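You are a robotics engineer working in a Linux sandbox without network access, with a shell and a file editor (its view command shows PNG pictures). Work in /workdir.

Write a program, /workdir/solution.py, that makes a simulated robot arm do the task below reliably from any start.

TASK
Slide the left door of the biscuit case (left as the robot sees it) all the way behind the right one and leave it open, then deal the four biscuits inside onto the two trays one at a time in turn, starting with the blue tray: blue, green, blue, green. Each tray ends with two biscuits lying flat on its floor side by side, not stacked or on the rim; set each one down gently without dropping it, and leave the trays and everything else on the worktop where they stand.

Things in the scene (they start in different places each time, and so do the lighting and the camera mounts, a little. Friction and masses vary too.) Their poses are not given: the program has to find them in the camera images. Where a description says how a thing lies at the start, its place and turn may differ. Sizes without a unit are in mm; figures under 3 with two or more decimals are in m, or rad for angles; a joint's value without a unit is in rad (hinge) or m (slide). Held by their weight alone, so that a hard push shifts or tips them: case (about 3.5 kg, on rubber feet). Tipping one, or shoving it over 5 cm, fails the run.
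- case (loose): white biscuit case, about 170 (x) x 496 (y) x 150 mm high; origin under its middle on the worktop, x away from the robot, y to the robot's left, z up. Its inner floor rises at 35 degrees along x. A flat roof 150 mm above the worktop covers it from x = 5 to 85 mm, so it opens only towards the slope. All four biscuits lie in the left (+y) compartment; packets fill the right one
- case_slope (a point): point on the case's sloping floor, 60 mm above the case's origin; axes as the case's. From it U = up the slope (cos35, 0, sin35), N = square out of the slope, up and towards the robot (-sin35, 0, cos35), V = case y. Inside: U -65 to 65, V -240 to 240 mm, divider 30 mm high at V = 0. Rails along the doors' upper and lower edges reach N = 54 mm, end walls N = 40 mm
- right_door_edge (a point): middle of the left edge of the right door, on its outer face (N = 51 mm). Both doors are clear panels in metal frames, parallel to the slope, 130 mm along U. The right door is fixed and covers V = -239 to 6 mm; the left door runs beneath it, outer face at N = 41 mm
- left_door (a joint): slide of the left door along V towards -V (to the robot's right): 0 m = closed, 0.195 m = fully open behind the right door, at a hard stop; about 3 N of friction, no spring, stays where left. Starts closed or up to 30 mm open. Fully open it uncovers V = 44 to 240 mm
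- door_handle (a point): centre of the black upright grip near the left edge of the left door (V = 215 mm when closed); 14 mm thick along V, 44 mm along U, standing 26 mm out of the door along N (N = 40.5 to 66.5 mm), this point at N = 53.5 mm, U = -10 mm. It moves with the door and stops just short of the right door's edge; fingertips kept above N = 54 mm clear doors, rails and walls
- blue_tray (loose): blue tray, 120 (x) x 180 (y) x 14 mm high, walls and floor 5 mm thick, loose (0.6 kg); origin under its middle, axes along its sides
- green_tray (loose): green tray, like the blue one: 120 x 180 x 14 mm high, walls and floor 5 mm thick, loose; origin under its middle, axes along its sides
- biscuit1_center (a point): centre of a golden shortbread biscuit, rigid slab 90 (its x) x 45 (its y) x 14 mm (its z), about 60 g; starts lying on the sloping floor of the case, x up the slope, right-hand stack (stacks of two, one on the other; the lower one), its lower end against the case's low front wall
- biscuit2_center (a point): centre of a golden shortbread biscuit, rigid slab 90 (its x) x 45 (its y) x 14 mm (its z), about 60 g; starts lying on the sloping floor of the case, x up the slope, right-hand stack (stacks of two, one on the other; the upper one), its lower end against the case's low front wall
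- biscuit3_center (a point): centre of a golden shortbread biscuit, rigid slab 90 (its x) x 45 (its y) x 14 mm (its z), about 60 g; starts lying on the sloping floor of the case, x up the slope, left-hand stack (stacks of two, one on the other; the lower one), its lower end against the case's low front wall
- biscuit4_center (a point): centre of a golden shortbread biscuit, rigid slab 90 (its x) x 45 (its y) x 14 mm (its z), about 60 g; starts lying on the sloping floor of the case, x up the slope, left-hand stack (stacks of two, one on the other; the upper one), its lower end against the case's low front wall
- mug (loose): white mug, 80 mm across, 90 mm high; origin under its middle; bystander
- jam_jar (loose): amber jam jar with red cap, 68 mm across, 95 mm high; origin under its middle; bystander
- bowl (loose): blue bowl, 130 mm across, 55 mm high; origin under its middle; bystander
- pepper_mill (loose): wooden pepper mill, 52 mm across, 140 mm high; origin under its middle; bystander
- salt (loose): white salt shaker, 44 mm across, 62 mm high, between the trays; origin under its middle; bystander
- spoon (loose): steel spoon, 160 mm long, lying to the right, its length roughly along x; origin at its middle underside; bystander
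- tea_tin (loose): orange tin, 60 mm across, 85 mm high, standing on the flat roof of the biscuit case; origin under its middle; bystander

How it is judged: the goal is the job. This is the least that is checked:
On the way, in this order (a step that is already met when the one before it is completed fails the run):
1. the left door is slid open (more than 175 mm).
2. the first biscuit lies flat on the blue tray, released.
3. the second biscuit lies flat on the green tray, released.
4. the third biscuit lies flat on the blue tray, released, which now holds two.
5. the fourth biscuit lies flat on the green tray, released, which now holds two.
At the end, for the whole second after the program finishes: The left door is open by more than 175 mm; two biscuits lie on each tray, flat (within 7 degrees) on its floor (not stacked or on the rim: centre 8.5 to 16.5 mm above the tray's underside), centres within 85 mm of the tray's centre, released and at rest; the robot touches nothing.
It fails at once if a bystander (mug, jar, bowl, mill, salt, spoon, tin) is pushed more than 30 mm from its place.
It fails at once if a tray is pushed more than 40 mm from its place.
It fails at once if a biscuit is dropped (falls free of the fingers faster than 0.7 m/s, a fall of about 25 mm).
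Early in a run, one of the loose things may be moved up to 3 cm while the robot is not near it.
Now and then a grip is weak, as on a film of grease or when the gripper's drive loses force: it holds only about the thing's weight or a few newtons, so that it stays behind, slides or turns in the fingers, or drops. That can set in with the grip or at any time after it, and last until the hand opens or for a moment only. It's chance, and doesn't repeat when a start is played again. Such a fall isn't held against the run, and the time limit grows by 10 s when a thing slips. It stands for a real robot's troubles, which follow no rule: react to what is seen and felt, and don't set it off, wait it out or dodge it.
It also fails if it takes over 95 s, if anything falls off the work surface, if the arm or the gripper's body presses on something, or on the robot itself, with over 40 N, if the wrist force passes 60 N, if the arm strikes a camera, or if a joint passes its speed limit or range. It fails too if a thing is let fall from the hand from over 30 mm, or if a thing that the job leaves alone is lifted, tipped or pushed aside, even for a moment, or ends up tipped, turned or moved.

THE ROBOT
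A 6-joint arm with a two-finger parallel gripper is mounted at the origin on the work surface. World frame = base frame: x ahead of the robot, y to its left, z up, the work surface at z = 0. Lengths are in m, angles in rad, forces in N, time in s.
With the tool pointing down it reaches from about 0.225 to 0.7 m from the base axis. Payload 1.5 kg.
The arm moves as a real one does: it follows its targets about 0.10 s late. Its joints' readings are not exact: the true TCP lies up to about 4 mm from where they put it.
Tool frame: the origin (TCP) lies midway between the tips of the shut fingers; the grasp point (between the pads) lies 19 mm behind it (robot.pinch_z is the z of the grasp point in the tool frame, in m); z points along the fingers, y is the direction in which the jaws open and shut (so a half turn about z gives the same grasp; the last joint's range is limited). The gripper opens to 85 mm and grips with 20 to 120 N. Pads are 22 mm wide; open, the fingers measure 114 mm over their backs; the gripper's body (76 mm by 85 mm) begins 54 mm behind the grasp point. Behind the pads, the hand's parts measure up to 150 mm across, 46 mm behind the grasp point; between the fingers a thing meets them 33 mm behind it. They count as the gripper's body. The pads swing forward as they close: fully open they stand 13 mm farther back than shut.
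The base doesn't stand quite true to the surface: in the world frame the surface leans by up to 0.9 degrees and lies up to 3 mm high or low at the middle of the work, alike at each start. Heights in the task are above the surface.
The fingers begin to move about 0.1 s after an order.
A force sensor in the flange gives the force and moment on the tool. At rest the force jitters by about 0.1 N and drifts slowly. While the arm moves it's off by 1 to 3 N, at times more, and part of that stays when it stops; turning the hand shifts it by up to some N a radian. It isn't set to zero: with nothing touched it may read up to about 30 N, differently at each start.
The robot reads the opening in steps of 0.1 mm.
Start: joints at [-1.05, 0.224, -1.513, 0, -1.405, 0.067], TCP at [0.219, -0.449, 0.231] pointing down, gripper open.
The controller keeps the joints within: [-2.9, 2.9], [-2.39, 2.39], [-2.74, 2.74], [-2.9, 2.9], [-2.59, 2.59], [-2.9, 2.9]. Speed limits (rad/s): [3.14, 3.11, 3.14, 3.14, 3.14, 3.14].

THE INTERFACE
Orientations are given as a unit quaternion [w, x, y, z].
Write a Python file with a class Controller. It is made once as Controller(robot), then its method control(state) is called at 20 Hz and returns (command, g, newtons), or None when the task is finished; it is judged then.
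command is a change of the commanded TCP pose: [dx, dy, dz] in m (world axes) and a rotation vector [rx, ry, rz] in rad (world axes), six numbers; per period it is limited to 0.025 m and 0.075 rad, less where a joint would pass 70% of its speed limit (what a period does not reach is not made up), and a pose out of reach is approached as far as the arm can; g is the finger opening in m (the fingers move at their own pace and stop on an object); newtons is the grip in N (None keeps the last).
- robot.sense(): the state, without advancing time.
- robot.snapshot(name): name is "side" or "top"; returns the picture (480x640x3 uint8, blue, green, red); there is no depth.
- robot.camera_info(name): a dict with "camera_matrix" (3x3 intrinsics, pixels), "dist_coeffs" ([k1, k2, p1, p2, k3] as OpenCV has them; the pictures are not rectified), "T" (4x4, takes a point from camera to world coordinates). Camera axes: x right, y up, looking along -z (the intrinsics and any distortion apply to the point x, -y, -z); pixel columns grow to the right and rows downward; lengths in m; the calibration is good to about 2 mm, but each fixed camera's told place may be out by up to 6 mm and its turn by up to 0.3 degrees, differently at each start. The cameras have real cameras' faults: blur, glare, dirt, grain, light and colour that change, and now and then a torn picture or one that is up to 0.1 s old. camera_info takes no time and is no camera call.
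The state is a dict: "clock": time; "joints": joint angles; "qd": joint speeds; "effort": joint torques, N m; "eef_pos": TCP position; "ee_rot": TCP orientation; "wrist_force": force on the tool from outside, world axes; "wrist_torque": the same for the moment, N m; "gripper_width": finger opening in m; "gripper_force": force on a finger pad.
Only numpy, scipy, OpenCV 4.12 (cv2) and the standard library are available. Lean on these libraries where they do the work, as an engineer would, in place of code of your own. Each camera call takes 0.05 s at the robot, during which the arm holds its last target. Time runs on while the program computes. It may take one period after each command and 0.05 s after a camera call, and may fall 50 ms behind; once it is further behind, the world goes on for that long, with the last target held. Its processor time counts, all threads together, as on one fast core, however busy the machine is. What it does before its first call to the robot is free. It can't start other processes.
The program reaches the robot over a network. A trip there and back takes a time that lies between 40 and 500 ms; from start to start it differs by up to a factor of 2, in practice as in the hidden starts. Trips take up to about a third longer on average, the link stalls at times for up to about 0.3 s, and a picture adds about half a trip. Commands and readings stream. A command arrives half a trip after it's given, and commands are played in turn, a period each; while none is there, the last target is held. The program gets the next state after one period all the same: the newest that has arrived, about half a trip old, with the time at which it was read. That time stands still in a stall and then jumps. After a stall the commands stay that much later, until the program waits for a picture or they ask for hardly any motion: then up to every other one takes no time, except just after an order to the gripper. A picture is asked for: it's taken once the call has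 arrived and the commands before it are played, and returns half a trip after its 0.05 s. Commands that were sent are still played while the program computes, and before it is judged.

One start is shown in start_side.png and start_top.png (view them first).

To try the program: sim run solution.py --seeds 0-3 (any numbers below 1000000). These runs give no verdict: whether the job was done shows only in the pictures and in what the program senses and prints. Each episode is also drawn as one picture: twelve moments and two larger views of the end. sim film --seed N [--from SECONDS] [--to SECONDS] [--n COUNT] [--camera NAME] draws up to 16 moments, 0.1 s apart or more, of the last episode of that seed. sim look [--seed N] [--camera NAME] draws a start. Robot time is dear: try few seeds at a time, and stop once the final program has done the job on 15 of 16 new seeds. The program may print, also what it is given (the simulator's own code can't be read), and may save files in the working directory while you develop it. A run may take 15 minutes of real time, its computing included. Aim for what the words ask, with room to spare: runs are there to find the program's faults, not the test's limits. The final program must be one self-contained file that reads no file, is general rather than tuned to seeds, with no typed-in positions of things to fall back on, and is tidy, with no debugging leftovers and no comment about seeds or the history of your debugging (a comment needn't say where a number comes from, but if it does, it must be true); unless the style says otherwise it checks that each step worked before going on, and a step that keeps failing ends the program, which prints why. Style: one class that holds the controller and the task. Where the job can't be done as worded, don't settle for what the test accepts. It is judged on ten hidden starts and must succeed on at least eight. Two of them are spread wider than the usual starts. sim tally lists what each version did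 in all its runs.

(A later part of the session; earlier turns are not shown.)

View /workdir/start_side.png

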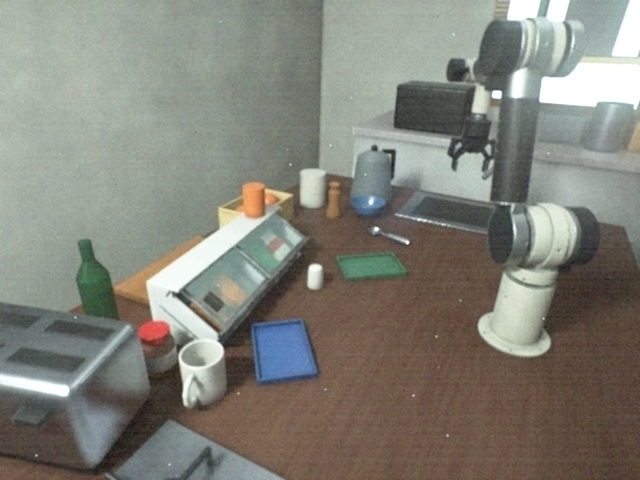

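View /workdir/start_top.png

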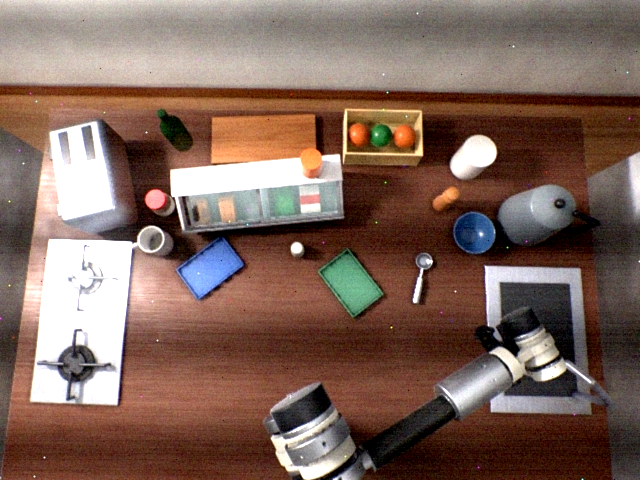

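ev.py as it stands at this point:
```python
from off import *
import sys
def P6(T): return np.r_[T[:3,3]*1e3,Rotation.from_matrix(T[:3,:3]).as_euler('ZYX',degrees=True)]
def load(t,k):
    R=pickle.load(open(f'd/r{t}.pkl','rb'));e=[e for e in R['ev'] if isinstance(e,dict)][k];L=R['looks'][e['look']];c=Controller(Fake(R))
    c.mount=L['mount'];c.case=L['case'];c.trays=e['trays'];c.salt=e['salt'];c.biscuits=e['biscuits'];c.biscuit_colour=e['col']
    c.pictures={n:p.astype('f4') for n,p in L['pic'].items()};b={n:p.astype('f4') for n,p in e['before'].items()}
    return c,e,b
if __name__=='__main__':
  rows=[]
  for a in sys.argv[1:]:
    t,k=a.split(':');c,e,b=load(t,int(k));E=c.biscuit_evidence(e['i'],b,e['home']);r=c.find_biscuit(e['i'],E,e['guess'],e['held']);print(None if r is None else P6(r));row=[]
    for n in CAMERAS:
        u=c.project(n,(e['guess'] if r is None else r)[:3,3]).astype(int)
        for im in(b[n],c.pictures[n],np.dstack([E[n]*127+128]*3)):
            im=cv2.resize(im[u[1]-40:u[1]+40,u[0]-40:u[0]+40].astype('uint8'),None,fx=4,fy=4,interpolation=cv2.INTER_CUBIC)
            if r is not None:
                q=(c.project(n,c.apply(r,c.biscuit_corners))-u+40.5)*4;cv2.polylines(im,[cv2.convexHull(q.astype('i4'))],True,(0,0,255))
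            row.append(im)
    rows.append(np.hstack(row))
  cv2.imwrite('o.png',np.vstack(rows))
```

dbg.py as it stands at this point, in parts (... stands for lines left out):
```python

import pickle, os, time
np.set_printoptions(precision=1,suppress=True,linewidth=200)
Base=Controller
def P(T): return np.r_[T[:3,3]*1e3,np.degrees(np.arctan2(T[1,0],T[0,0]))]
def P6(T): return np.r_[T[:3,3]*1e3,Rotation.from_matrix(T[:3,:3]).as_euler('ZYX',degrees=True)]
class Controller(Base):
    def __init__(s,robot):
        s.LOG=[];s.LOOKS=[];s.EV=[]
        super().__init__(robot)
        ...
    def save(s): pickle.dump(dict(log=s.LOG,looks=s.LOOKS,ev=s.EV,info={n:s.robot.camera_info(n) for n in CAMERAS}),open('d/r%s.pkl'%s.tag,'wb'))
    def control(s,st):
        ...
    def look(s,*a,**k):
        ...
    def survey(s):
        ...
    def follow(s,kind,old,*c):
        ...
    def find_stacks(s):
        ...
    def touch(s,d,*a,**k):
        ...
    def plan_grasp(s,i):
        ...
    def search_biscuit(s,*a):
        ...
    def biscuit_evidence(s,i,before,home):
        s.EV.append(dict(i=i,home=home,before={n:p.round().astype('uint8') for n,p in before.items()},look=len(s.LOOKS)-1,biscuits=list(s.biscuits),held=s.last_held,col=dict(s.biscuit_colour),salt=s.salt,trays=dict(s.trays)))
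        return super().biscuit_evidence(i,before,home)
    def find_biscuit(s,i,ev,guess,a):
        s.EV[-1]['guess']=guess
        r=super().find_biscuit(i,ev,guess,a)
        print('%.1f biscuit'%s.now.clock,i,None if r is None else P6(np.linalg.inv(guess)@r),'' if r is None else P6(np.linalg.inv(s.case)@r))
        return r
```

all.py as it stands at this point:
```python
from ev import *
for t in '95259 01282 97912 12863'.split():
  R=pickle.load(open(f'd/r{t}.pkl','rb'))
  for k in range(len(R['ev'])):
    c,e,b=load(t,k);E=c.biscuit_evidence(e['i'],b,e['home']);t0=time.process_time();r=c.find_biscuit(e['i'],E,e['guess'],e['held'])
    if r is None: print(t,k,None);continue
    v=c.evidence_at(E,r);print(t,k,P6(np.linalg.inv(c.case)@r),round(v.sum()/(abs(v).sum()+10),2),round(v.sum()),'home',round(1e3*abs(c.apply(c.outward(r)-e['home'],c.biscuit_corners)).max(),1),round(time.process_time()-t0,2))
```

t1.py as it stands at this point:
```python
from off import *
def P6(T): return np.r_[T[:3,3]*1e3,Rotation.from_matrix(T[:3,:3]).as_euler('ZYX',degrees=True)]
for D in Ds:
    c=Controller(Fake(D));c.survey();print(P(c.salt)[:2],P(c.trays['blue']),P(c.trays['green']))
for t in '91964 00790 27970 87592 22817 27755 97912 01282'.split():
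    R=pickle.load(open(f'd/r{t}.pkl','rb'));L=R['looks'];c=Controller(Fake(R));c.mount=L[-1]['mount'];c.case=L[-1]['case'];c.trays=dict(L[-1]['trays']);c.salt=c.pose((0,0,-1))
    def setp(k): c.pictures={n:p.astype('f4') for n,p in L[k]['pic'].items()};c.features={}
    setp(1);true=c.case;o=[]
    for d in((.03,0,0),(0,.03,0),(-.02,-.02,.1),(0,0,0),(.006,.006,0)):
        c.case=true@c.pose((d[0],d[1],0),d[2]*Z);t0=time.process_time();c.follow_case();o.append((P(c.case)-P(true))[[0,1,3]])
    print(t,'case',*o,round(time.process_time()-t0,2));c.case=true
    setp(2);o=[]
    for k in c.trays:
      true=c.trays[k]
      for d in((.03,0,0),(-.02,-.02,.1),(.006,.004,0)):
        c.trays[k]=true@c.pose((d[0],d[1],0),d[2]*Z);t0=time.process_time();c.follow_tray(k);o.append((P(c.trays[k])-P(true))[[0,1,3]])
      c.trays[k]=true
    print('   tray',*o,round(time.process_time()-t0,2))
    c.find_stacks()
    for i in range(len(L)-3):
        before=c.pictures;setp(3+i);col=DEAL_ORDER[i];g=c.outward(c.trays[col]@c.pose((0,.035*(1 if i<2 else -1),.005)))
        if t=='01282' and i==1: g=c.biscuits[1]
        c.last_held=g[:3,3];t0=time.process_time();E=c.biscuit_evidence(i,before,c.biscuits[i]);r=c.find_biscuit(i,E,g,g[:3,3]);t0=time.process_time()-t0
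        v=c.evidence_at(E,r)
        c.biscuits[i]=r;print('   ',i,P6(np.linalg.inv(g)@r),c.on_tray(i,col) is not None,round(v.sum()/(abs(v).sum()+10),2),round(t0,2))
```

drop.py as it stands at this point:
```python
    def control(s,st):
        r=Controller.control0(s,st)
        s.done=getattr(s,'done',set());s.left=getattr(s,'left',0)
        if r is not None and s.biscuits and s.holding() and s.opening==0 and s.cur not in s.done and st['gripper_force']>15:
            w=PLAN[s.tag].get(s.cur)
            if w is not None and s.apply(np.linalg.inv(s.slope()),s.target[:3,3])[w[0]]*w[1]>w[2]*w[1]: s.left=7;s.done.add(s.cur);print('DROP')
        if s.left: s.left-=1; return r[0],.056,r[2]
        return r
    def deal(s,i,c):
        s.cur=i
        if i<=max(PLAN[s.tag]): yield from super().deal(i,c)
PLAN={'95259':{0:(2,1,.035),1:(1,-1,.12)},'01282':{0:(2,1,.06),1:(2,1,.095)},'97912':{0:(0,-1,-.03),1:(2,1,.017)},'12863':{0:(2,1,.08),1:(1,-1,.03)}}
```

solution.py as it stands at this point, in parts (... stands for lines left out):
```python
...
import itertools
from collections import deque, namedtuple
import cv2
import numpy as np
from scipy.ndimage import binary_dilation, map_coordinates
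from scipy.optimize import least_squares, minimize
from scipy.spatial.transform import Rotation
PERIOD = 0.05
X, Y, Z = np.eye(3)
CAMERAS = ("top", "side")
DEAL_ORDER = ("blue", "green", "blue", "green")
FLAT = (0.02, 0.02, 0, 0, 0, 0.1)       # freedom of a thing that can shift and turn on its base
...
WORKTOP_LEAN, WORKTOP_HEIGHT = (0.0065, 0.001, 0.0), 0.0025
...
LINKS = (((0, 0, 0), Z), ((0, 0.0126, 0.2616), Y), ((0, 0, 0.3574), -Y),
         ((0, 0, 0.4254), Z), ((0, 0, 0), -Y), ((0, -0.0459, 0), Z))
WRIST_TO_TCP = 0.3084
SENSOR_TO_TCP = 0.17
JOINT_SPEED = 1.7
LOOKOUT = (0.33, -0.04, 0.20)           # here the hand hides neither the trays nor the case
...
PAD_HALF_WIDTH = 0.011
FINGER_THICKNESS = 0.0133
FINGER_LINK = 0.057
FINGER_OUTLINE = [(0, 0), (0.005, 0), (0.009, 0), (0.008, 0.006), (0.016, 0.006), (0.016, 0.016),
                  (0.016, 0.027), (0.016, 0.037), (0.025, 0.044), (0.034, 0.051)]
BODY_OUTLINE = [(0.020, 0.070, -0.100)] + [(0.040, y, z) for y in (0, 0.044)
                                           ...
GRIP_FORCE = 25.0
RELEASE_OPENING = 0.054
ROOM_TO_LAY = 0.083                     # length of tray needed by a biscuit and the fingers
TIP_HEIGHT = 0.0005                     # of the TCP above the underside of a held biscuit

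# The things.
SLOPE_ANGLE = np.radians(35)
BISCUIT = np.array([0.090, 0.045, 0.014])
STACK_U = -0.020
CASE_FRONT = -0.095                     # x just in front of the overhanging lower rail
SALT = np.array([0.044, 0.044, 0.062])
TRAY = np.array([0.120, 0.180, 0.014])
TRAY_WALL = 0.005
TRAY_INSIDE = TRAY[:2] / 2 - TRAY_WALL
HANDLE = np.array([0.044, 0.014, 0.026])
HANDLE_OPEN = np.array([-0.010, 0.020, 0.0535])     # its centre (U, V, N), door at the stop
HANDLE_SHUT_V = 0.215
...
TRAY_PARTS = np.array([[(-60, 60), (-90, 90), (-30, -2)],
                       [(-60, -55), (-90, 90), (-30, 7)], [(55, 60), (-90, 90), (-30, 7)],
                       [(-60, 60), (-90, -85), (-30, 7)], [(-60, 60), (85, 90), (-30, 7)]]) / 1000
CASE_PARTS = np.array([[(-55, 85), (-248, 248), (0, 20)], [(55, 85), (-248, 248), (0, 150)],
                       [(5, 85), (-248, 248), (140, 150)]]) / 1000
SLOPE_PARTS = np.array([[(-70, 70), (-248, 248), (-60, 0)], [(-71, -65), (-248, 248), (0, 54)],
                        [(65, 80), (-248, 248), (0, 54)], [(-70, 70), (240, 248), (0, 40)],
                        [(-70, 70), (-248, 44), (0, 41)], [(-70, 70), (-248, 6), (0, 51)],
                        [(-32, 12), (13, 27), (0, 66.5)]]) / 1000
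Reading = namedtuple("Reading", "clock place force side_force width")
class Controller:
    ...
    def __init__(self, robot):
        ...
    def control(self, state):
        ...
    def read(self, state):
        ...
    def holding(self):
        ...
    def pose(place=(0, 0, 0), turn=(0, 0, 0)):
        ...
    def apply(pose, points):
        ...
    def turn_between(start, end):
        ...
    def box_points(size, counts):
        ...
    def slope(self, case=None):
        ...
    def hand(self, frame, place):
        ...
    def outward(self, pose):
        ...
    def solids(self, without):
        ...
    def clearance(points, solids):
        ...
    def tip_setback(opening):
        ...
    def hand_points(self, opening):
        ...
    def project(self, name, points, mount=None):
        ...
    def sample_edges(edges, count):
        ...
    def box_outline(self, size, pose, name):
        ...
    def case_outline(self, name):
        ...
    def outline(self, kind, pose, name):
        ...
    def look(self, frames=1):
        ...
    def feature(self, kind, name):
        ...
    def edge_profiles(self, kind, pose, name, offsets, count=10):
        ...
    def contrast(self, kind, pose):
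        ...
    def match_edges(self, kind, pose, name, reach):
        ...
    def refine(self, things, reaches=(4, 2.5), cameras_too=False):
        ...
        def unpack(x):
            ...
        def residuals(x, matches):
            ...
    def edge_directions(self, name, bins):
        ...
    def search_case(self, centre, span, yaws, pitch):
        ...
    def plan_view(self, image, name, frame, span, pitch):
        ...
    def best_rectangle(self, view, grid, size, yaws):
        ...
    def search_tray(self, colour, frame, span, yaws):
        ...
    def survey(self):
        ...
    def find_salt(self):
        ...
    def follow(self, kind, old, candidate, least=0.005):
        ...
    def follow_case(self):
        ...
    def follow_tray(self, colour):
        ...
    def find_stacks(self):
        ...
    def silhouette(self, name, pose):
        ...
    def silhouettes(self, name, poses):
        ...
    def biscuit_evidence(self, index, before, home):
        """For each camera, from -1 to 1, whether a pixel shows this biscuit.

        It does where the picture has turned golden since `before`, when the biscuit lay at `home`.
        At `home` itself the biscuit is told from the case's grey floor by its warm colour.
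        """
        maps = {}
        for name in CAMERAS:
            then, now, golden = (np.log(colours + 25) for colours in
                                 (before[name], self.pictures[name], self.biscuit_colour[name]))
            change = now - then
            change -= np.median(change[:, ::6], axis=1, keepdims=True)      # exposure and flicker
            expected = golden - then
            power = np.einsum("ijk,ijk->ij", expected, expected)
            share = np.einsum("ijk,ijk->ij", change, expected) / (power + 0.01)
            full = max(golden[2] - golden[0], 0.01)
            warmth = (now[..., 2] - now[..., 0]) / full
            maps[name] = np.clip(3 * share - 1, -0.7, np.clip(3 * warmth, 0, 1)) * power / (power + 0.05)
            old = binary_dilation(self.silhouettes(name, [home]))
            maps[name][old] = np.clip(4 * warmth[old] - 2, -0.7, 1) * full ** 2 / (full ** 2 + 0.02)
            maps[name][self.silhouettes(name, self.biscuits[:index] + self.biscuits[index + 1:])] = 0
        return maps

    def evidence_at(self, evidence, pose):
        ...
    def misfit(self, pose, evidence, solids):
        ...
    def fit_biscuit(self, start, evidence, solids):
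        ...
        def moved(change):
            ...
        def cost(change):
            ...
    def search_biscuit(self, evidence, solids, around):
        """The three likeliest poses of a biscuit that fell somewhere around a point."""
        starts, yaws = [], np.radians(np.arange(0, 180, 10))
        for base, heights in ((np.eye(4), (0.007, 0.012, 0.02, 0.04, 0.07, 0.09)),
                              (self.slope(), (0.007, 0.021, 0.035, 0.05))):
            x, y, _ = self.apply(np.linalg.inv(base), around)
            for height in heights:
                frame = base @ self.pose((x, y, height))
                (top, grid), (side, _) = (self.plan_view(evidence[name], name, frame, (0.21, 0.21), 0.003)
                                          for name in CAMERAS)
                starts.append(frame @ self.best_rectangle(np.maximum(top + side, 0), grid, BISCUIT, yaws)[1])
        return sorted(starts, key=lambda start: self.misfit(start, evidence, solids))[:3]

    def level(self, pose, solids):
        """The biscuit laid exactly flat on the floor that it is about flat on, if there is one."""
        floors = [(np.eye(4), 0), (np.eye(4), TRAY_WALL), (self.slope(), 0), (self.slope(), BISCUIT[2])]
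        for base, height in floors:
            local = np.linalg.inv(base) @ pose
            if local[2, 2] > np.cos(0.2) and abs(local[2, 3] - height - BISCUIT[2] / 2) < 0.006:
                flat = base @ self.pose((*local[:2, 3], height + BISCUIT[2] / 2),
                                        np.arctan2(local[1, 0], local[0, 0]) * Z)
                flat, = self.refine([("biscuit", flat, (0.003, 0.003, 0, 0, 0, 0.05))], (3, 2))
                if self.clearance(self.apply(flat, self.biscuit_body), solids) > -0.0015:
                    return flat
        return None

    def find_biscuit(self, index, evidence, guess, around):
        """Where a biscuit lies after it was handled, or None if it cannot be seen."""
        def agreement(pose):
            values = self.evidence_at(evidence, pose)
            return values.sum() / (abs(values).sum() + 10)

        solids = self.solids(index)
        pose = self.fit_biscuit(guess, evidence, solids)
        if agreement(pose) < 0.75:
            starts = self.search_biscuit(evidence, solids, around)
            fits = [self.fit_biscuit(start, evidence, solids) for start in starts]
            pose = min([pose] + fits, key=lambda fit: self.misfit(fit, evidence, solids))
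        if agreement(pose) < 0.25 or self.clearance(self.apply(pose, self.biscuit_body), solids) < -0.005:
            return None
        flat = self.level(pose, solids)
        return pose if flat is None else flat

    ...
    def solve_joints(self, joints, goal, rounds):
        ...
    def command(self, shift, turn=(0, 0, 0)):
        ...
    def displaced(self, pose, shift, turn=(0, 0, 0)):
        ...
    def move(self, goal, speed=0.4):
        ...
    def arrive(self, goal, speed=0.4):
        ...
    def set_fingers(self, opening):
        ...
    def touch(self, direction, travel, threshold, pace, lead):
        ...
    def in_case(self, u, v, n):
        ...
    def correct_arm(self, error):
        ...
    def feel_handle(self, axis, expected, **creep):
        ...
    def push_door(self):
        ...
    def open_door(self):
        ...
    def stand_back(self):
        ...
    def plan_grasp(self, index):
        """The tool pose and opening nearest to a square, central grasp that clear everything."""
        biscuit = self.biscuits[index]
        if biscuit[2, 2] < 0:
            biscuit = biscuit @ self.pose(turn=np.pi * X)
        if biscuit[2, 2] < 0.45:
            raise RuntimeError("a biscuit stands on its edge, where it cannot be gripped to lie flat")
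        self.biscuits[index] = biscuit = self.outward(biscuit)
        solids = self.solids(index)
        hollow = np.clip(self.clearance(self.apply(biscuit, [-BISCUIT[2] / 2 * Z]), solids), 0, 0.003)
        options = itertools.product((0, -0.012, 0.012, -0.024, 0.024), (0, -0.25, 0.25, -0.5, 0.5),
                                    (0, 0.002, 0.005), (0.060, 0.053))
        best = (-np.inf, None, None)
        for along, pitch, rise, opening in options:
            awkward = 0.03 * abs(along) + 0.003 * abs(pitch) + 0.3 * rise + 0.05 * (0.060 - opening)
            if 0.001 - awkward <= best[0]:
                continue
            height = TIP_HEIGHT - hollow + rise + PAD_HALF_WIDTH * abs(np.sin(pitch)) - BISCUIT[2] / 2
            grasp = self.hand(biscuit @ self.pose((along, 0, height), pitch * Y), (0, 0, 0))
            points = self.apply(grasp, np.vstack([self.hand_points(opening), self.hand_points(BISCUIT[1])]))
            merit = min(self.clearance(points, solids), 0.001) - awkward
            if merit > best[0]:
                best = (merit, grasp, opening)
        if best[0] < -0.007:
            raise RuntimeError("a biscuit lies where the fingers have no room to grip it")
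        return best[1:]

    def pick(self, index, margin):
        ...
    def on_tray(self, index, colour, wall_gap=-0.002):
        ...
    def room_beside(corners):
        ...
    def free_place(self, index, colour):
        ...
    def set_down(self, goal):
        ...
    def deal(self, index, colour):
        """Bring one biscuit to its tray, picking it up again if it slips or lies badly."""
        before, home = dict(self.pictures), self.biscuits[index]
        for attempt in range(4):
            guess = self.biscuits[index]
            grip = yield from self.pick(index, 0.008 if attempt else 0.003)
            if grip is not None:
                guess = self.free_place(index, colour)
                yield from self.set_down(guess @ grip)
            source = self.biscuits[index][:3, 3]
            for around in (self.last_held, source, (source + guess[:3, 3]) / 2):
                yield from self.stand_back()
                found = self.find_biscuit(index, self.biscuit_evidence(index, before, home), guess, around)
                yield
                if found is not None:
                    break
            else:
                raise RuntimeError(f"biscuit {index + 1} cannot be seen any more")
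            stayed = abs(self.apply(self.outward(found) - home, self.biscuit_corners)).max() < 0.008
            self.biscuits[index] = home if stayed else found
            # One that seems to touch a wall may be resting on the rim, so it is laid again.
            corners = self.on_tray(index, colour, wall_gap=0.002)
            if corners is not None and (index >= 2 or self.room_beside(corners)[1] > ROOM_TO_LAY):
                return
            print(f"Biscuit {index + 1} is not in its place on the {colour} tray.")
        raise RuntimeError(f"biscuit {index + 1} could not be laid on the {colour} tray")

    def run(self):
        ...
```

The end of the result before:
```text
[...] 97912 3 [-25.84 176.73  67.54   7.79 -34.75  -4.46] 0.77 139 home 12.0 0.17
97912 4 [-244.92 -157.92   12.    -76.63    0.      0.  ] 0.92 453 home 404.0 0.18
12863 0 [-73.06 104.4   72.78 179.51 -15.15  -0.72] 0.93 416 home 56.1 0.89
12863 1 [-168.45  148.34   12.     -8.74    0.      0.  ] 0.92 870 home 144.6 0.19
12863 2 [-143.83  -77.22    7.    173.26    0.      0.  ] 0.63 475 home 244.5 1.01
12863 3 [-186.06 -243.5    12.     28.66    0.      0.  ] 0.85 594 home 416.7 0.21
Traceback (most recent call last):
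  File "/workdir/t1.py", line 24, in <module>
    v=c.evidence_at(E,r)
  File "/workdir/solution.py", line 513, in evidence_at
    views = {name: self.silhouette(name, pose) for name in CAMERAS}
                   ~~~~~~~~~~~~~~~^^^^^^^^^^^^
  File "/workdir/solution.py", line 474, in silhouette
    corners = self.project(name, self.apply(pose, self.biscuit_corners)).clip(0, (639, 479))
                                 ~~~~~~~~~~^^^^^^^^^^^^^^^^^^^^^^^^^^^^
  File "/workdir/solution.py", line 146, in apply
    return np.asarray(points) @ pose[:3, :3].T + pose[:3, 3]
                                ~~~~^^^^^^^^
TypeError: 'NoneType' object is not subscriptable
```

```bash
cd /workdir; python3 - <<'E'
s=open('solution.py').read()
def rep(a,b):
    global s
    assert s.count(a)==1,a
    s=s.replace(a,b)
rep('''            stayed = abs(self.apply(self.outward(found) - home, self.biscuit_corners)).max() < 0.008
            self.biscuits[index] = home if stayed else found
''','''            self.biscuits[index] = found
''')
rep("def find_biscuit(self, index, evidence, guess, around):","def find_biscuit(self, index, before, home, guess, around):")
rep("        solids = self.solids(index)\n        pose = self.fit_biscuit(guess","        evidence, solids = self.biscuit_evidence(index, before, home), self.solids(index)\n        pose = self.fit_biscuit(guess")
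rep("self.find_biscuit(index, self.biscuit_evidence(index, before, home), guess, around)","self.find_biscuit(index, before, home, guess, around)")
rep('''        if agreement(pose) < 0.25 or''','''        # On its stack a biscuit shows little of itself, so the known pose is kept unless clearly beaten.
        if agreement(home) > 0.2 and self.misfit(home, evidence, solids) < self.misfit(pose, evidence, solids) + 70:
            return home
        if agreement(pose) < 0.25 or''')
rep('''        if agreement(home) > 0.2 and self.misfit(home, evidence, solids) < self.misfit(pose, evidence, solids) + 70:
''','''        beaten_by = self.misfit(home, evidence, solids) - self.misfit(pose, evidence, solids)
        if agreement(home) > 0.2 and beaten_by < 70:
''')
rep("np.cos(0.2) and abs(local[2, 3] - height - BISCUIT[2] / 2) < 0.006","np.cos(0.35) and abs(local[2, 3] - height - BISCUIT[2] / 2) < 0.011")
rep("(0.003, 0.003, 0, 0, 0, 0.05))], (3, 2))","(0.004, 0.004, 0, 0, 0, 0.06))], (3, 2))")
open('solution.py','w').write(s)
s=open('dbg.py').read()
rep("def find_biscuit(s,i,ev,guess,a):\n        s.EV[-1]['guess']=guess\n        r=super().find_biscuit(i,ev,guess,a)","def find_biscuit(s,i,b,h,guess,a):\n        r=super().find_biscuit(i,b,h,guess,a);s.EV[-1]['guess']=guess")
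open('dbg.py','w').write(s)
E
sed -i "s/find_biscuit(e\['i'\],E,/find_biscuit(e['i'],b,e['home'],/" all.py ev.py; sed -i 's/c.find_biscuit(i,E,g/c.find_biscuit(i,before,c.biscuits[i],g/; s/91964 00790 27970 87592 22817 27755 97912 01282/00790 27970 22817 27755/' t1.py; python3 all.py;python3 t1.py | tail -n +11 | grep -v -E "case|tray"
```

```text
95259 0 [-28.43 101.4   65.73  -0.63 -35.     0.36] 0.47 60 home 0.0 1.16
95259 1 [-28.43 101.4   65.73  -0.63 -35.     0.36] 0.55 69 home 0.0 1.09
01282 0 [-28.43  98.76  65.73   0.02 -35.    -0.01] 0.59 77 home 0.0 0.9
01282 1 [-319.04 -289.65   12.    -65.98    0.      0.  ] 0.96 585 home 443.4 0.21
01282 2 [-70.08 175.19  72.9  174.17  -2.37   1.9 ] 0.6 218 home 56.1 0.91
01282 3 [-74.12 171.14  71.74 172.53  -9.33   2.65] 0.62 252 home 60.8 0.88
01282 4 [-254.89  300.58   12.     34.19    0.      0.  ] 0.8 763 home 243.6 0.21
97912 0 [-130.98   94.88    7.    128.98    0.      0.  ] 0.64 286 home 132.5 0.88
97912 1 [-217.86  183.62   12.     -0.38    0.      0.  ] 0.6 377 home 202.2 0.96
97912 2 [-28.43 183.72  65.73   0.22 -35.    -0.13] 0.68 100 home 0.0 0.24
97912 3 [-28.43 183.72  65.73   0.22 -35.    -0.13] 0.64 98 home 0.0 0.23
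97912 4 [-244.73 -158.25   12.    -76.4     0.      0.  ] 0.93 452 home 404.2 0.25
12863 0 [-73.06 104.4   72.78 179.51 -15.15  -0.72] 0.93 416 home 56.1 1.17
12863 1 [-168.37  148.2    12.     -8.79    0.      0.  ] 0.92 869 home 144.6 0.27
12863 2 [-143.75  -77.9     7.    172.75    0.      0.  ] 0.63 476 home 245.6 0.92
12863 3 [-185.88 -243.92   12.     28.51    0.      0.  ] 0.85 589 home 417.0 0.21
    0 [ 1.45 -1.8   0.   -0.83  0.    0.  ] True 0.94 0.23
    1 [ 2.72 -0.19  0.   -0.15  0.    0.  ] True 0.96 0.23
    2 [ 2.79 -1.87  0.    1.02  0.    0.  ] True 0.94 0.24
    3 [ 2.18  1.04  0.   -0.33  0.    0.  ] True 0.98 0.23
    0 [-2.03 -1.75  0.    0.07  0.    0.  ] True 0.94 0.23
    1 [-2.27 -5.43  0.    1.43  0.    0.  ] True 0.74 0.23
    2 [2.12 2.78 0.   0.64 0.   0.  ] True 0.93 0.24
    3 [-1.78 -5.98  0.    1.32  0.    0.  ] True 0.71 0.24
    0 [-1.63 -3.35  0.    0.32  0.    0.  ] True 0.83 0.23
    1 [ 3.98 -2.38  0.    0.17  0.    0.  ] True 0.81 0.23
    2 [-1.71 -6.75  0.    1.06  0.    0.  ] True 0.84 0.23
    3 [  2.5   -0.52   0.   178.49   0.     0.  ] True 0.66 0.92
    0 [ 0.31 -3.48  0.   -0.14  0.    0.  ] True 0.92 0.23
    1 [ 2.44  0.95  0.   -0.87  0.    0.  ] True 0.81 0.23
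    2 [ 2.44 -3.12  0.    0.82  0.    0.  ] True 0.97 0.23
    3 [1.62 1.13 0.   0.11 0.   0.  ] True 0.81 0.23
```

```bash
cd /workdir; sed -i 's/np.clip(3 \* warmth, 0, 1))/np.clip(3 * warmth, 0.3, 1))/' solution.py; awk 'length>110' solution.py; python3 all.py | cut -c1-90
sed -i "s/^PLAN=.*/PLAN={'95259':{0:(2,1,.035),1:(1,-1,.12)},'01282':{1:(2,1,.095),2:(2,1,.04)},'00790':{0:(2,1,.075),2:(2,1,.07)},'22817':{0:(1,-1,.085),1:(0,-1,-.03)}}/" drop.py
sed 's/def control(s,st):/def control0(s,st):/' dbg.py > dbg0.py; cat solution.py dbg0.py drop.py > dev.py; sim run dev.py --seeds 22,9,5,8 | cut -c1-150
```

```text
95259 0 [-28.43 101.4   65.73  -0.63 -35.     0.36] 0.47 60 home 0.0 0.82
95259 1 [-28.43 101.4   65.73  -0.63 -35.     0.36] 0.55 69 home 0.0 0.82
01282 0 [-28.43  98.76  65.73   0.02 -35.    -0.01] 0.59 77 home 0.0 0.81
01282 1 [-319.07 -289.74   12.    -66.06    0.      0.  ] 0.96 596 home 443.6 0.19
01282 2 [-70.08 175.19  72.9  174.17  -2.37   1.9 ] 0.6 222 home 56.1 0.92
01282 3 [-74.12 171.14  71.74 172.53  -9.33   2.65] 0.62 255 home 60.8 0.89
01282 4 [-255.    300.48   12.     34.47    0.      0.  ] 0.8 764 home 243.7 0.19
97912 0 [-132.09   97.16    7.    126.47    0.      0.  ] 0.61 275 home 135.8 0.84
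97912 1 [-217.99  183.72   12.     -0.57    0.      0.  ] 0.6 380 home 202.5 0.87
97912 2 [-28.43 183.72  65.73   0.22 -35.    -0.13] 0.68 100 home 0.0 0.18
97912 3 [-28.43 183.72  65.73   0.22 -35.    -0.13] 0.64 98 home 0.0 0.18
97912 4 [-244.73 -158.25   12.    -76.4     0.      0.  ] 0.93 452 home 404.2 0.21
12863 0 [-73.06 104.4   72.78 179.51 -15.15  -0.72] 0.93 416 home 56.1 0.84
12863 1 [-168.49  148.08   12.     -9.44    0.      0.  ] 0.92 872 home 144.8 0.2
12863 2 [-143.75  -77.9     7.    172.75    0.      0.  ] 0.63 476 home 245.6 0.86
12863 3 [-185.88 -243.92   12.     28.51    0.      0.  ] 0.85 589 home 417.0 0.2
seed 22: ran (58.6 s, 2.95 s of it while the program computed)
  peaks (forces smoothed over 0.04 s; joint_speed as a share of its limit): {'wrist_N': 24.46, 'joint_speed': 0.49}
  printed:
    tag 95259
    case [617.9 -16.    0.   -7.8] [409.9 218.2   7.  170. ] [ 412.1 -211.     7.   172.6] salt [440.   45.6]
    15.4 stacks [100.5  -0.3] [179.4  -0.3] UVN err [ 3.   1.2 -2.1] z 0.0
    DROP
      SEARCH [595.   95.4  76.2  -7.8 -35.    0. ]
    22.1 biscuit 0 [ 0. -0.  0. -0.  0.  0.] [-28.4 100.5  65.7  -0.4 -35.    0.2]
    Biscuit 1 is not in its place on the blue tray.
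      27.88 WEAK 5.2 [608.3  84.3  78.4]
      27.98 ok 30.7 [607.   85.4  83.2]
      31.8 touch z 10.8 went 10.7 w 43.9
    34.4 biscuit 0 [-1.4 -2.5  0.   0.5  0.   0. ] [-240.7  165.8   12.    -1.7    0.     0. ]
    DROP
      SEARCH [494.6  83.4  12.   30.    0.    0. ]
    42.7 biscuit 1 [ 50.7 341.5  -2.6  37.   -1.8   3.2] [-128.7   85.     9.4   37.4   -1.8    3.2]
    Biscuit 2 is not in its place on the green tray.
      GRASP [-12.   -0.   -8.9  -0.    0.   -0. ] 0.06
      54.5 touch z 7.4 went 11.8 w 44.8
    57.0 biscuit 1 [-3.8 -1.5  0.   3.5  0.   0. ] [-181.  -258.3   12.     3.8    0.     0. ]
    The door is open and two biscuits lie on each tray.
seed 9: ran (76.81 s, 2.73 s of it while the program computed)
  peaks (forces smoothed over 0.04 s; joint_speed as a share of its limit): {'wrist_N': 30.99, 'joint_speed': 0.5}
  printed:
    tag 01282
    case [640.5   1.    0.    0.1] [ 351.9 -274.     7.   114.8] [404.9 275.8   7.   32.2] salt [446.4  -8.1]
    16.2 stacks [98.5  0.1] [186.1   0.1] UVN err [-2.8 -6.2  2. ] z -0.0
      22.18 WEAK 14.3 [531.6  38.3 137.4]
      27.6 touch z 3.5 went 3.0 w 44.8
    30.7 biscuit 0 [ 1.5  2.1  0.  -0.5  0.   0. ] [-319.1 -289.8   12.   -65.8    0.     0. ]
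    DROP
      SEARCH [565.3 171.2  70.  160.    0.    0. ]
    39.2 biscuit 1 [  86.9 -205.6   59.8  145.4   -5.8    0.8] [-71.3 177.3  71.8 177.5  -5.8   0.8]
    Biscuit 2 is not in its place on the green tray.
      GRASP [12.   0.  -9.5  0.   0.  -0. ] 0.06
      50.4 touch z 6.6 went 11.9 w 44.4
    53.5 biscuit 1 [-1.8 -3.8  0.   2.3  0.   0. ] [-253.6  301.2   12.    34.4    0.     0. ]
    DROP
    60.9 biscuit 2 [ 0. -0.  0.  0.  0.  0.] [-20.4  98.5  54.3   0.1 -35.   -0.1]
    Biscuit 3 is not in its place on the blue tray.
      72.1 touch z 6.4 went 0.1 w 44.2
    75.2 biscuit 2 [1.8 2.5 0.  0.2 0.  0. ] [-252.4 -259.5   12.   -65.2    0.     0. ]
    The door is open and two biscuits lie on each tray.
seed 5: stopped at 61.35 s: the arm or the gripper's body pressed on something with over 40 N (gripper body on case_c11) (61.35 s, 3.17 s of it while 
  peaks (forces smoothed over 0.04 s; joint_speed as a share of its limit): {'wrist_N': 52.26, 'joint_speed': 0.62}
  printed:
    tag 00790
    case [617.1  37.5   0.    1.3] [390.4 190.2   7.  148.7] [ 382.7 -253.     7.     6.4] salt [433.6 -52.4]
    16.0 stacks [100.6  -0.4] [182.6   0.1] UVN err [ 1.1 -2.8 -0.8] z -0.1
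    DROP
      SEARCH [528.6 122.2  70.  140.    0.    0. ]
    22.7 biscuit 0 [-38.3  -3.9  36.4 168.9 -52.7   6. ] [-80.7  97.   73.5 172.7 -18.1  -0.9]
    Biscuit 1 is not in its place on the blue tray.
      GRASP [ 0.   0.  -7.6  0.   0.  -0. ] 0.06
      33.5 touch z 7.4 went 13.0 w 46.0
    36.3 biscuit 0 [ 5.  -1.3  0.   5.6  0.   0. ] [-238.9  123.9   12.   -26.9    0.     0. ]
      47.4 touch z 6.0 went 0.5 w 44.2
    50.0 biscuit 1 [ 2.1 -0.8  0.  -1.6  0.   0. ] [-241.9 -250.2   12.     3.5    0.     0. ]
    DROP
      SEARCH [537.9 134.8  70.   90.    0.    0. ]
    58.3 biscuit 2 [163.7 -11.9  52.1 139.  -13.4  38.4] [-71.5  91.1  64.1 106.4 -13.4  38.4]
    Biscuit 3 is not in its place on the blue tray.
      GRASP [-24.    0.   -8.5  -0.    0.   -0. ] 0.06
seed 8: ran (50.2 s, 2.88 s of it while the program computed)
  peaks (forces smoothed over 0.04 s; joint_speed as a share of its limit): {'wrist_N': 28.4, 'joint_speed': 0.5}
  printed:
    tag 22817
    case [614.6 149.    0.  -10.9] [ 379.4 -197.4    7.    55. ] [421.  276.4   7.  163. ] salt [351.2  81.5]
    16.1 stacks [101.2  -0.5] [183.5  -0.1] UVN err [ 2.1  3.3 -1.1] z 0.4
    DROP
      SEARCH [412.5 244.4  12.   10.    0.    0. ]
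    25.2 biscuit 0 [378.  188.5   0.  -50.    0.    0. ] [-215.5   52.2   12.    15.8    0.     0. ]
    Biscuit 1 is not in its place on the blue tray.
      36.8 touch z 6.1 went 0.4 w 44.2
    39.8 biscuit 0 [-3.8 -3.9  0.  -0.8  0.   0. ] [-196.2 -375.    12.    65.1    0.     0. ]
    DROP
      SEARCH [432. 317.  12. 150.   0.   0.]
    47.9 biscuit 1 [ -2.5  74.4   0.  172.8   0.    0. ] [-212.4  127.4   12.   166.7    0.     0. ]
    The door is open and two biscuits lie on each tray.
seed 5 drawn, picture: /workdir/pics/film_55_5.png
seed 8 drawn, picture: /workdir/pics/film_55_8.png
seed 9 drawn, picture: /workdir/pics/film_55_9.png
seed 22 drawn, picture: /workdir/pics/film_55_22.png
4 run
```

```bash
cd /workdir; python3 ev.py 00790:0 00790:3 2>&1 | tail -3; sim film --seed 5 --from 57.5 --to 61.3 --n 6
```

```text
    R=pickle.load(open(f'd/r{t}.pkl','rb'));e=[e for e in R['ev'] if isinstance(e,dict)][k];L=R['looks'][e['look']];c=Controller(Fake(R))
                                              ~~~~~~~~~~~~~~~~~~~~~~~~~~~~~~~~~~~~~~~~~~^^^
IndexError: list index out of range
picture: /workdir/pics/part_1_5.png
```

View /workdir/pics/film_55_5.png

View /workdir/pics/part_1_5.png

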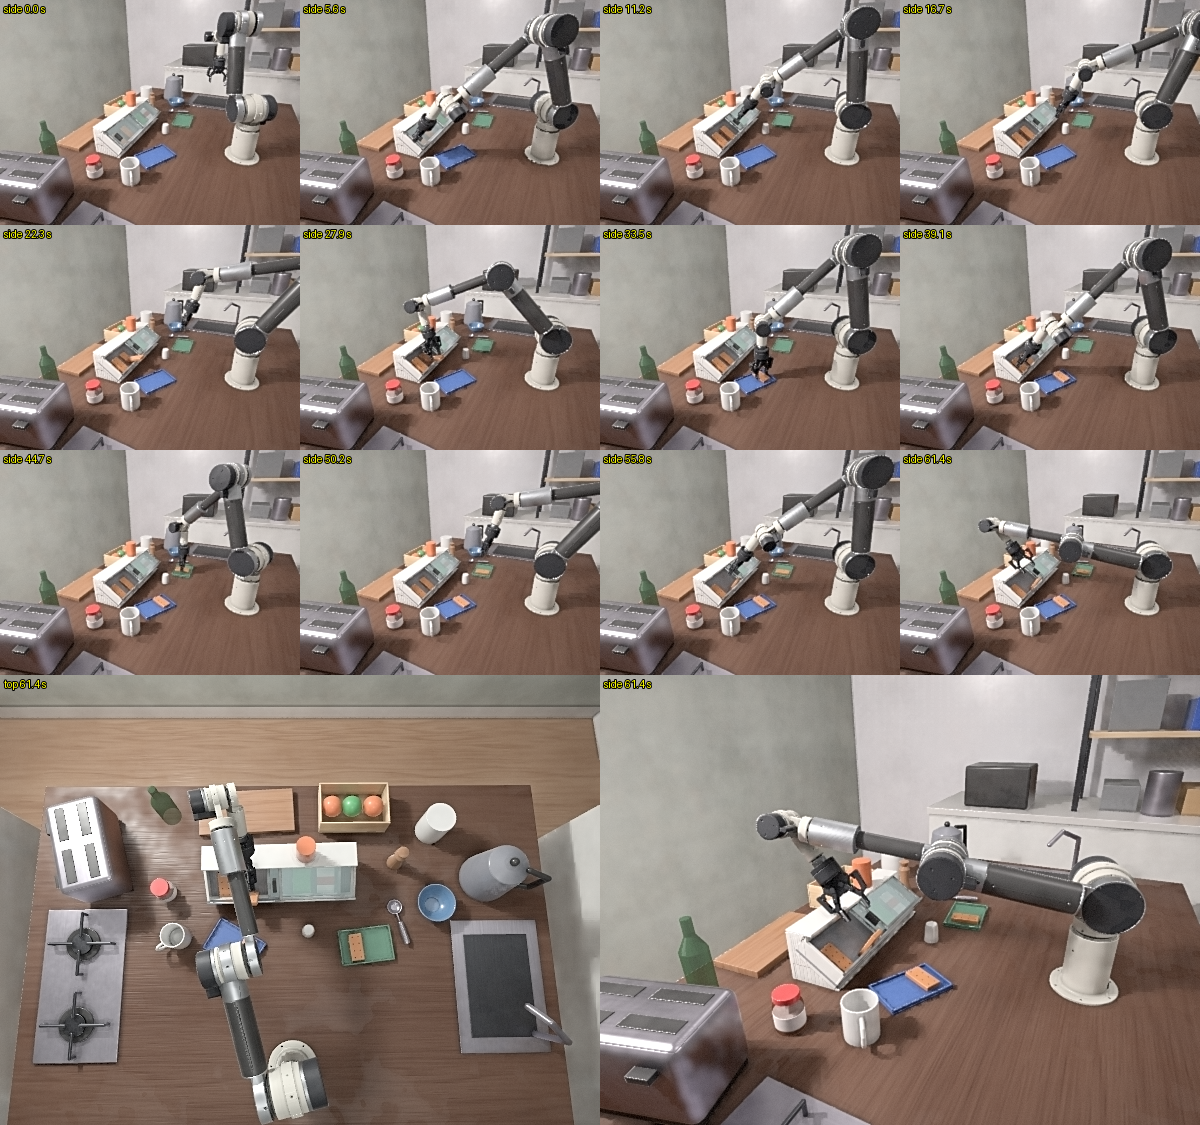

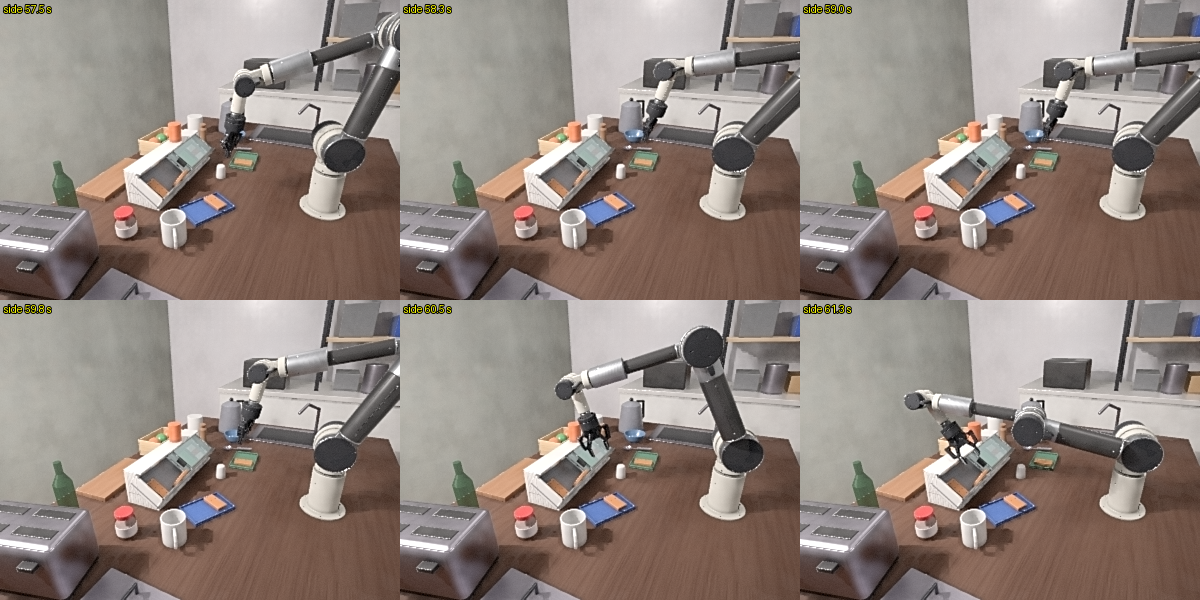

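```bash
cd /workdir; python3 - <<'E'
s=open('solution.py').read()
def rep(a,b):
    global s
    assert s.count(a)==1,a
    s=s.replace(a,b)
rep('''        for base, heights in ((np.eye(4), (0.007, 0.012, 0.02, 0.04, 0.07, 0.09)),
                              (self.slope(), (0.007, 0.021, 0.035, 0.05))):
''','''        planes = [(np.eye(4), (0.007, 0.012, 0.02, 0.04, 0.075)), (self.slope(), (0.007, 0.021, 0.035, 0.05))]
        planes += [(self.slope() @ self.pose(RAIL_EDGE, lean * Y), (0.007,)) for lean in (0.35, 0.85, 1.1, 1.35)]
        for base, heights in planes:
''')
rep('''        planes += [(self.slope() @ self.pose(RAIL_EDGE, lean * Y), (0.007,)) for lean in (0.35, 0.85, 1.1, 1.35)]
''','''        for lean in (0.35, 0.85, 1.1, 1.35):
            planes.append((self.slope() @ self.pose(RAIL_EDGE, lean * Y), (0.007,)))
''')
rep("solids))[:3]","solids))[:4]");rep("The three likeliest","The likeliest")
rep("CASE_FRONT = ","RAIL_EDGE = (-0.065, 0, 0.054)          # (U, V, N); a fallen biscuit may lean on it\nCASE_FRONT = ")
rep('''            points = self.apply(grasp, np.vstack([self.hand_points(opening), self.hand_points(BISCUIT[1])]))
            merit = min(self.clearance(points, solids), 0.001) - awkward
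''','''            if grasp[:3, 2] @ self.case[:3, 0] < -0.35:      # the wrist would be out over the roof
                continue
            approach = [self.hand_points(opening) - back * Z for back in (0, 0.03, 0.06, 0.085)]
            points = self.apply(grasp, np.vstack(approach + [self.hand_points(BISCUIT[1])]))
            merit = min(self.clearance(points, solids), 0.001) - awkward
''')
open('solution.py','w').write(s)
s=open('dbg.py').read()
rep("s.EV[-1]['guess']=guess","s.EV[-1]['guess']=guess;SAVE and s.save()")
s=s.replace("Base=Controller","Base=Controller;SAVE=1")
open('dbg.py','w').write(s)
E
awk 'length>110' solution.py; sed -i "s/^PLAN=.*/PLAN={'00790':{2:(2,1,.07),3:(2,1,.08)},'12863':{2:(2,1,.075),3:(2,1,.06)}}/" drop.py
sed 's/def control(s,st):/def control0(s,st):/' dbg.py > dbg0.py; cat solution.py dbg0.py drop.py > dev.py; sim run dev.py --seeds 5,24 | cut -c1-150
```

```text
seed 5: ran (51.23 s, 2.34 s of it while the program computed)
  peaks (forces smoothed over 0.04 s; joint_speed as a share of its limit): {'wrist_N': 29.17, 'joint_speed': 0.48}
  printed:
    tag 00790
    case [617.1  37.5   0.    1.3] [390.4 190.2   7.  148.7] [ 382.7 -253.     7.     6.4] salt [433.6 -52.4]
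    15.9 stacks [100.6  -0.4] [182.5   0.1] UVN err [ 1.1 -2.8 -0.8] z -0.1
      25.4 touch z 5.9 went 0.6 w 44.4
    28.1 biscuit 0 [ 1.9 -1.4  0.   1.7  0.   0. ] [-241.6  125.5   12.   -30.9    0.     0. ]
      39.1 touch z 5.9 went 0.6 w 44.2
    41.7 biscuit 1 [ 2.1 -1.   0.   0.5  0.   0. ] [-241.8 -250.4   12.     5.7    0.     0. ]
    DROP
      SEARCH [537.8 130.5  70.  167.9 -41.6   9. ]
    48.7 biscuit 2 [-35.6  -5.8  39.8 142.6 -83.8  44.4] [-72.4  95.1  66.4 174.1 -50.   11.3]
    Biscuit 3 is not in its place on the blue tray.
    Stopped at 49.9 s: a biscuit lies where the fingers have no room to grip it
seed 24: ran (50.08 s, 2.06 s of it while the program computed)
  peaks (forces smoothed over 0.04 s; joint_speed as a share of its limit): {'wrist_N': 26.04, 'joint_speed': 0.5}
  printed:
    tag 12863
    case [579.4 -20.3   0.   -9.1] [446.3 190.3   7.  162.4] [ 366.7 -262.2    7.    19.4] salt [435.5   0.1]
    15.1 stacks [102.4  -0.7] [180.9   0.2] UVN err [ 4.7 -6.6 -3.3] z -0.0
      24.4 touch z 6.1 went 0.4 w 44.4
    27.1 biscuit 0 [ 2.4 -3.4  0.   0.8  0.   0. ] [-168.1  148.    12.    -7.7    0.     0. ]
      37.2 touch z 6.4 went 0.1 w 44.2
    39.8 biscuit 1 [ 4.5 -4.6  0.   0.3  0.   0. ] [-182.8 -242.9   12.    28.7    0.     0. ]
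    DROP
      SEARCH [522.6  96.7  67.6  -9.1  42.3   0. ]
    47.6 biscuit 2 [ 103.8 -102.5   53.5    8.6   54.4   -7.1] [-72.1 104.4  65.5   0.1  54.4  -7.1]
    Biscuit 3 is not in its place on the blue tray.
    Stopped at 48.7 s: a biscuit lies where the fingers have no room to grip it
seed 5 drawn, picture: /workdir/pics/film_57_5.png
seed 24 drawn, picture: /workdir/pics/film_57_24.png
2 run
```

```bash
cd /workdir; python3 ev.py 00790:2 12863:2
```

View /workdir/o.png

```text
[537.83 129.21  70.36 171.44 -47.45  11.06]
[524.58  93.91  65.5   -8.79  54.37  -6.74]
```

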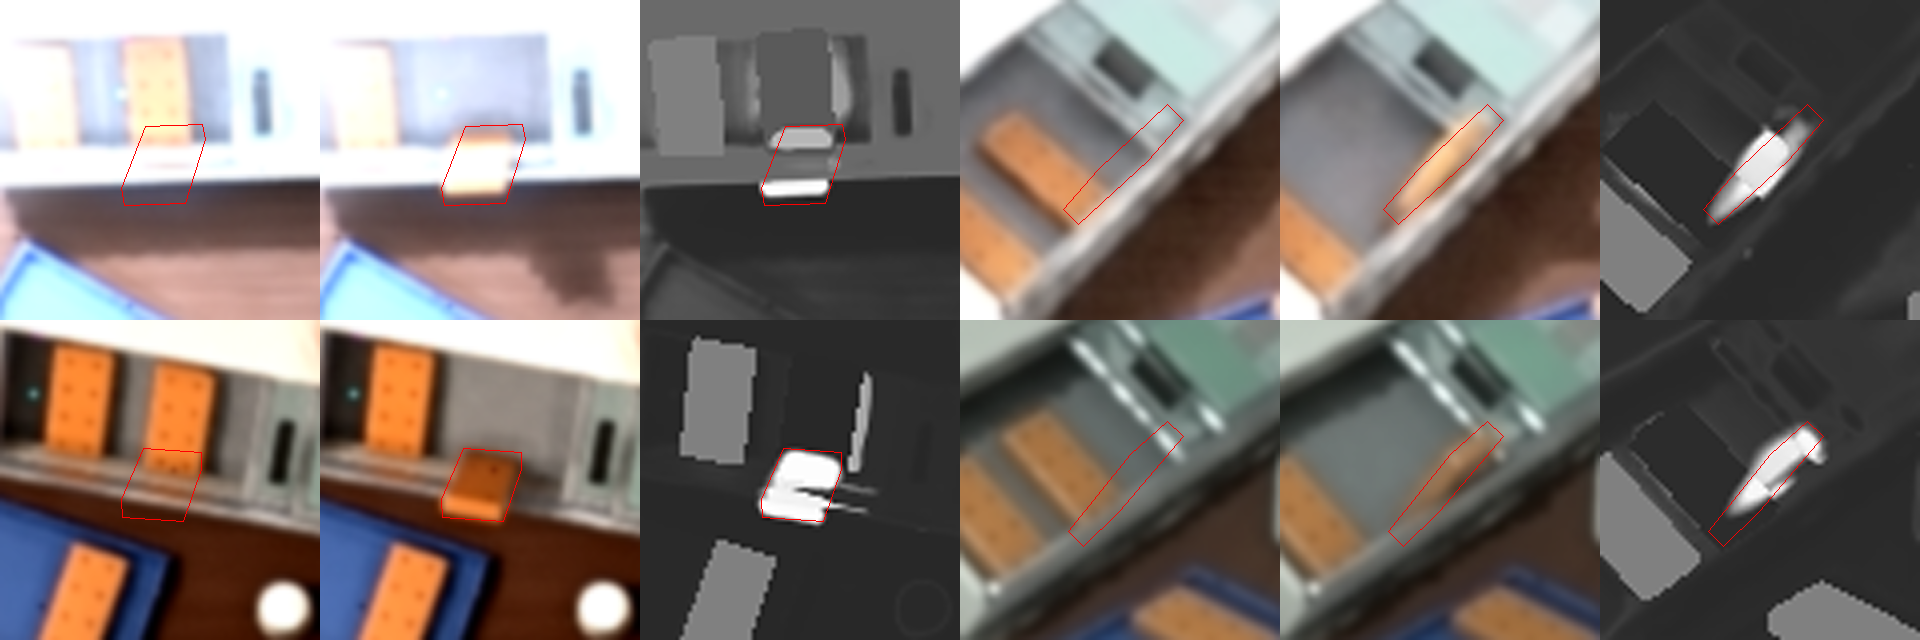

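```bash
cd /workdir; python3 - <<'E'
s=open('solution.py').read()
a='''(0, -0.012, 0.012, -0.024, 0.024), (0, -0.25, 0.25, -0.5, 0.5),
                                    (0, 0.002, 0.005), (0.060, 0.053))'''
assert a in s
s=s.replace(a,'''(0, -0.012, 0.012, -0.024, 0.024), (0, -0.25, 0.25, -0.5, 0.5, -0.7),
                                    (0, 0.002, 0.005), (0.060, 0.053))''')
open('solution.py','w').write(s)
E
cat solution.py dbg0.py drop.py > dev.py; sim run dev.py --seeds 5,24 | cut -c1-150
```

```text
seed 5: stopped at 95.01 s: out of time (95.01 s, 4.0 s of it while the program computed)
  peaks (forces smoothed over 0.04 s; joint_speed as a share of its limit): {'wrist_N': 29.19, 'joint_speed': 0.68}
  printed:
    tag 00790
    case [617.1  37.5   0.    1.3] [390.4 190.2   7.  148.7] [ 382.7 -253.     7.     6.4] salt [433.6 -52.4]
    15.9 stacks [100.6  -0.3] [182.3   0.1] UVN err [ 1.1 -2.8 -0.8] z -0.1
      25.5 touch z 5.9 went 0.6 w 44.4
    28.2 biscuit 0 [ 2.  -1.3  0.   1.8  0.   0. ] [-241.5  125.5   12.   -30.7    0.     0. ]
      39.2 touch z 6.0 went 0.5 w 44.2
    41.8 biscuit 1 [ 2.1 -1.1  0.  -1.   0.   0. ] [-241.8 -250.6   12.     4.1    0.     0. ]
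    DROP
      SEARCH [538.7 130.4  69.2 167.9 -41.6   9. ]
    48.7 biscuit 2 [ -36.1   -7.    38.5 -160.5  -85.4  -14.1] [ -72.1   93.7   65.1 -177.6  -50.7    3.2]
    Biscuit 3 is not in its place on the blue tray.
      GRASP [  0.    0.   -1.3   0.  -40.1  -0. ] 0.06
      60.2 touch z 15.3 went 11.4 w 44.2
    63.6 biscuit 2 [ 4.4 -3.2  0.  -0.1  0.   0. ] [-201.8  183.    12.   -32.7    0.     0. ]
    DROP
      SEARCH [521.6 236.3  82.5  68.2  19.7  38.3]
    72.4 biscuit 3 [198.6 505.   64.8 100.3 -13.6  36.5] [-85.  198.9  76.8 105.4 -13.6  36.5]
    Biscuit 4 is not in its place on the green tray.
      GRASP [-12.   -0.   -2.4  -0.  -40.1  -0. ] 0.053
seed 24: ran (84.38 s, 2.72 s of it while the program computed)
  peaks (forces smoothed over 0.04 s; joint_speed as a share of its limit): {'wrist_N': 25.56, 'joint_speed': 0.51}
  printed:
    tag 12863
    case [579.4 -20.3   0.   -9.1] [446.3 190.3   7.  162.4] [ 366.7 -262.2    7.    19.4] salt [435.5   0.1]
    15.3 stacks [102.   -0.8] [181.2   0.2] UVN err [ 4.7 -6.6 -3.3] z 0.0
      24.7 touch z 6.1 went 0.4 w 44.4
    27.4 biscuit 0 [ 2.7 -3.3  0.   0.7  0.   0. ] [-167.8  148.1   12.    -7.8    0.     0. ]
      37.8 touch z 6.4 went 0.1 w 44.2
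    40.4 biscuit 1 [ 4.5 -4.4  0.   0.5  0.   0. ] [-182.9 -242.7   12.    28.9    0.     0. ]
    DROP
      45.77 WEAK 10.3 [551.   88.1 118.3]
      SEARCH [520.3  95.   69.5 157.5 -41.6   9. ]
    48.3 biscuit 2 [ 103.2 -104.3   53.1 -173.5  -56.6    3.4] [-72.9 102.8  65.1 177.9 -56.6   3.4]
    Biscuit 3 is not in its place on the blue tray.
      GRASP [  0.    0.   -0.6   0.  -40.1  -0. ] 0.06
      59.5 touch z 13.5 went 13.9 w 44.1
    62.6 biscuit 2 [ 4.7 -4.   0.   0.5  0.   0. ] [-155.5  216.5   12.    -8.     0.     0. ]
    DROP
    69.4 biscuit 3 [-0.  0.  0.  0.  0.  0.] [-20.4 181.2  54.3   0.3 -35.   -0.2]
    Biscuit 4 is not in its place on the green tray.
      80.0 touch z 6.5 went -0.0 w 44.2
    82.7 biscuit 3 [ 4.2 -2.2  0.   0.6  0.   0. ] [-149.  -305.9   12.    29.     0.     0. ]
    The door is open and two biscuits lie on each tray.
seed 5 drawn, picture: /workdir/pics/film_59_5.png
seed 24 drawn, picture: /workdir/pics/film_59_24.png
2 run
```

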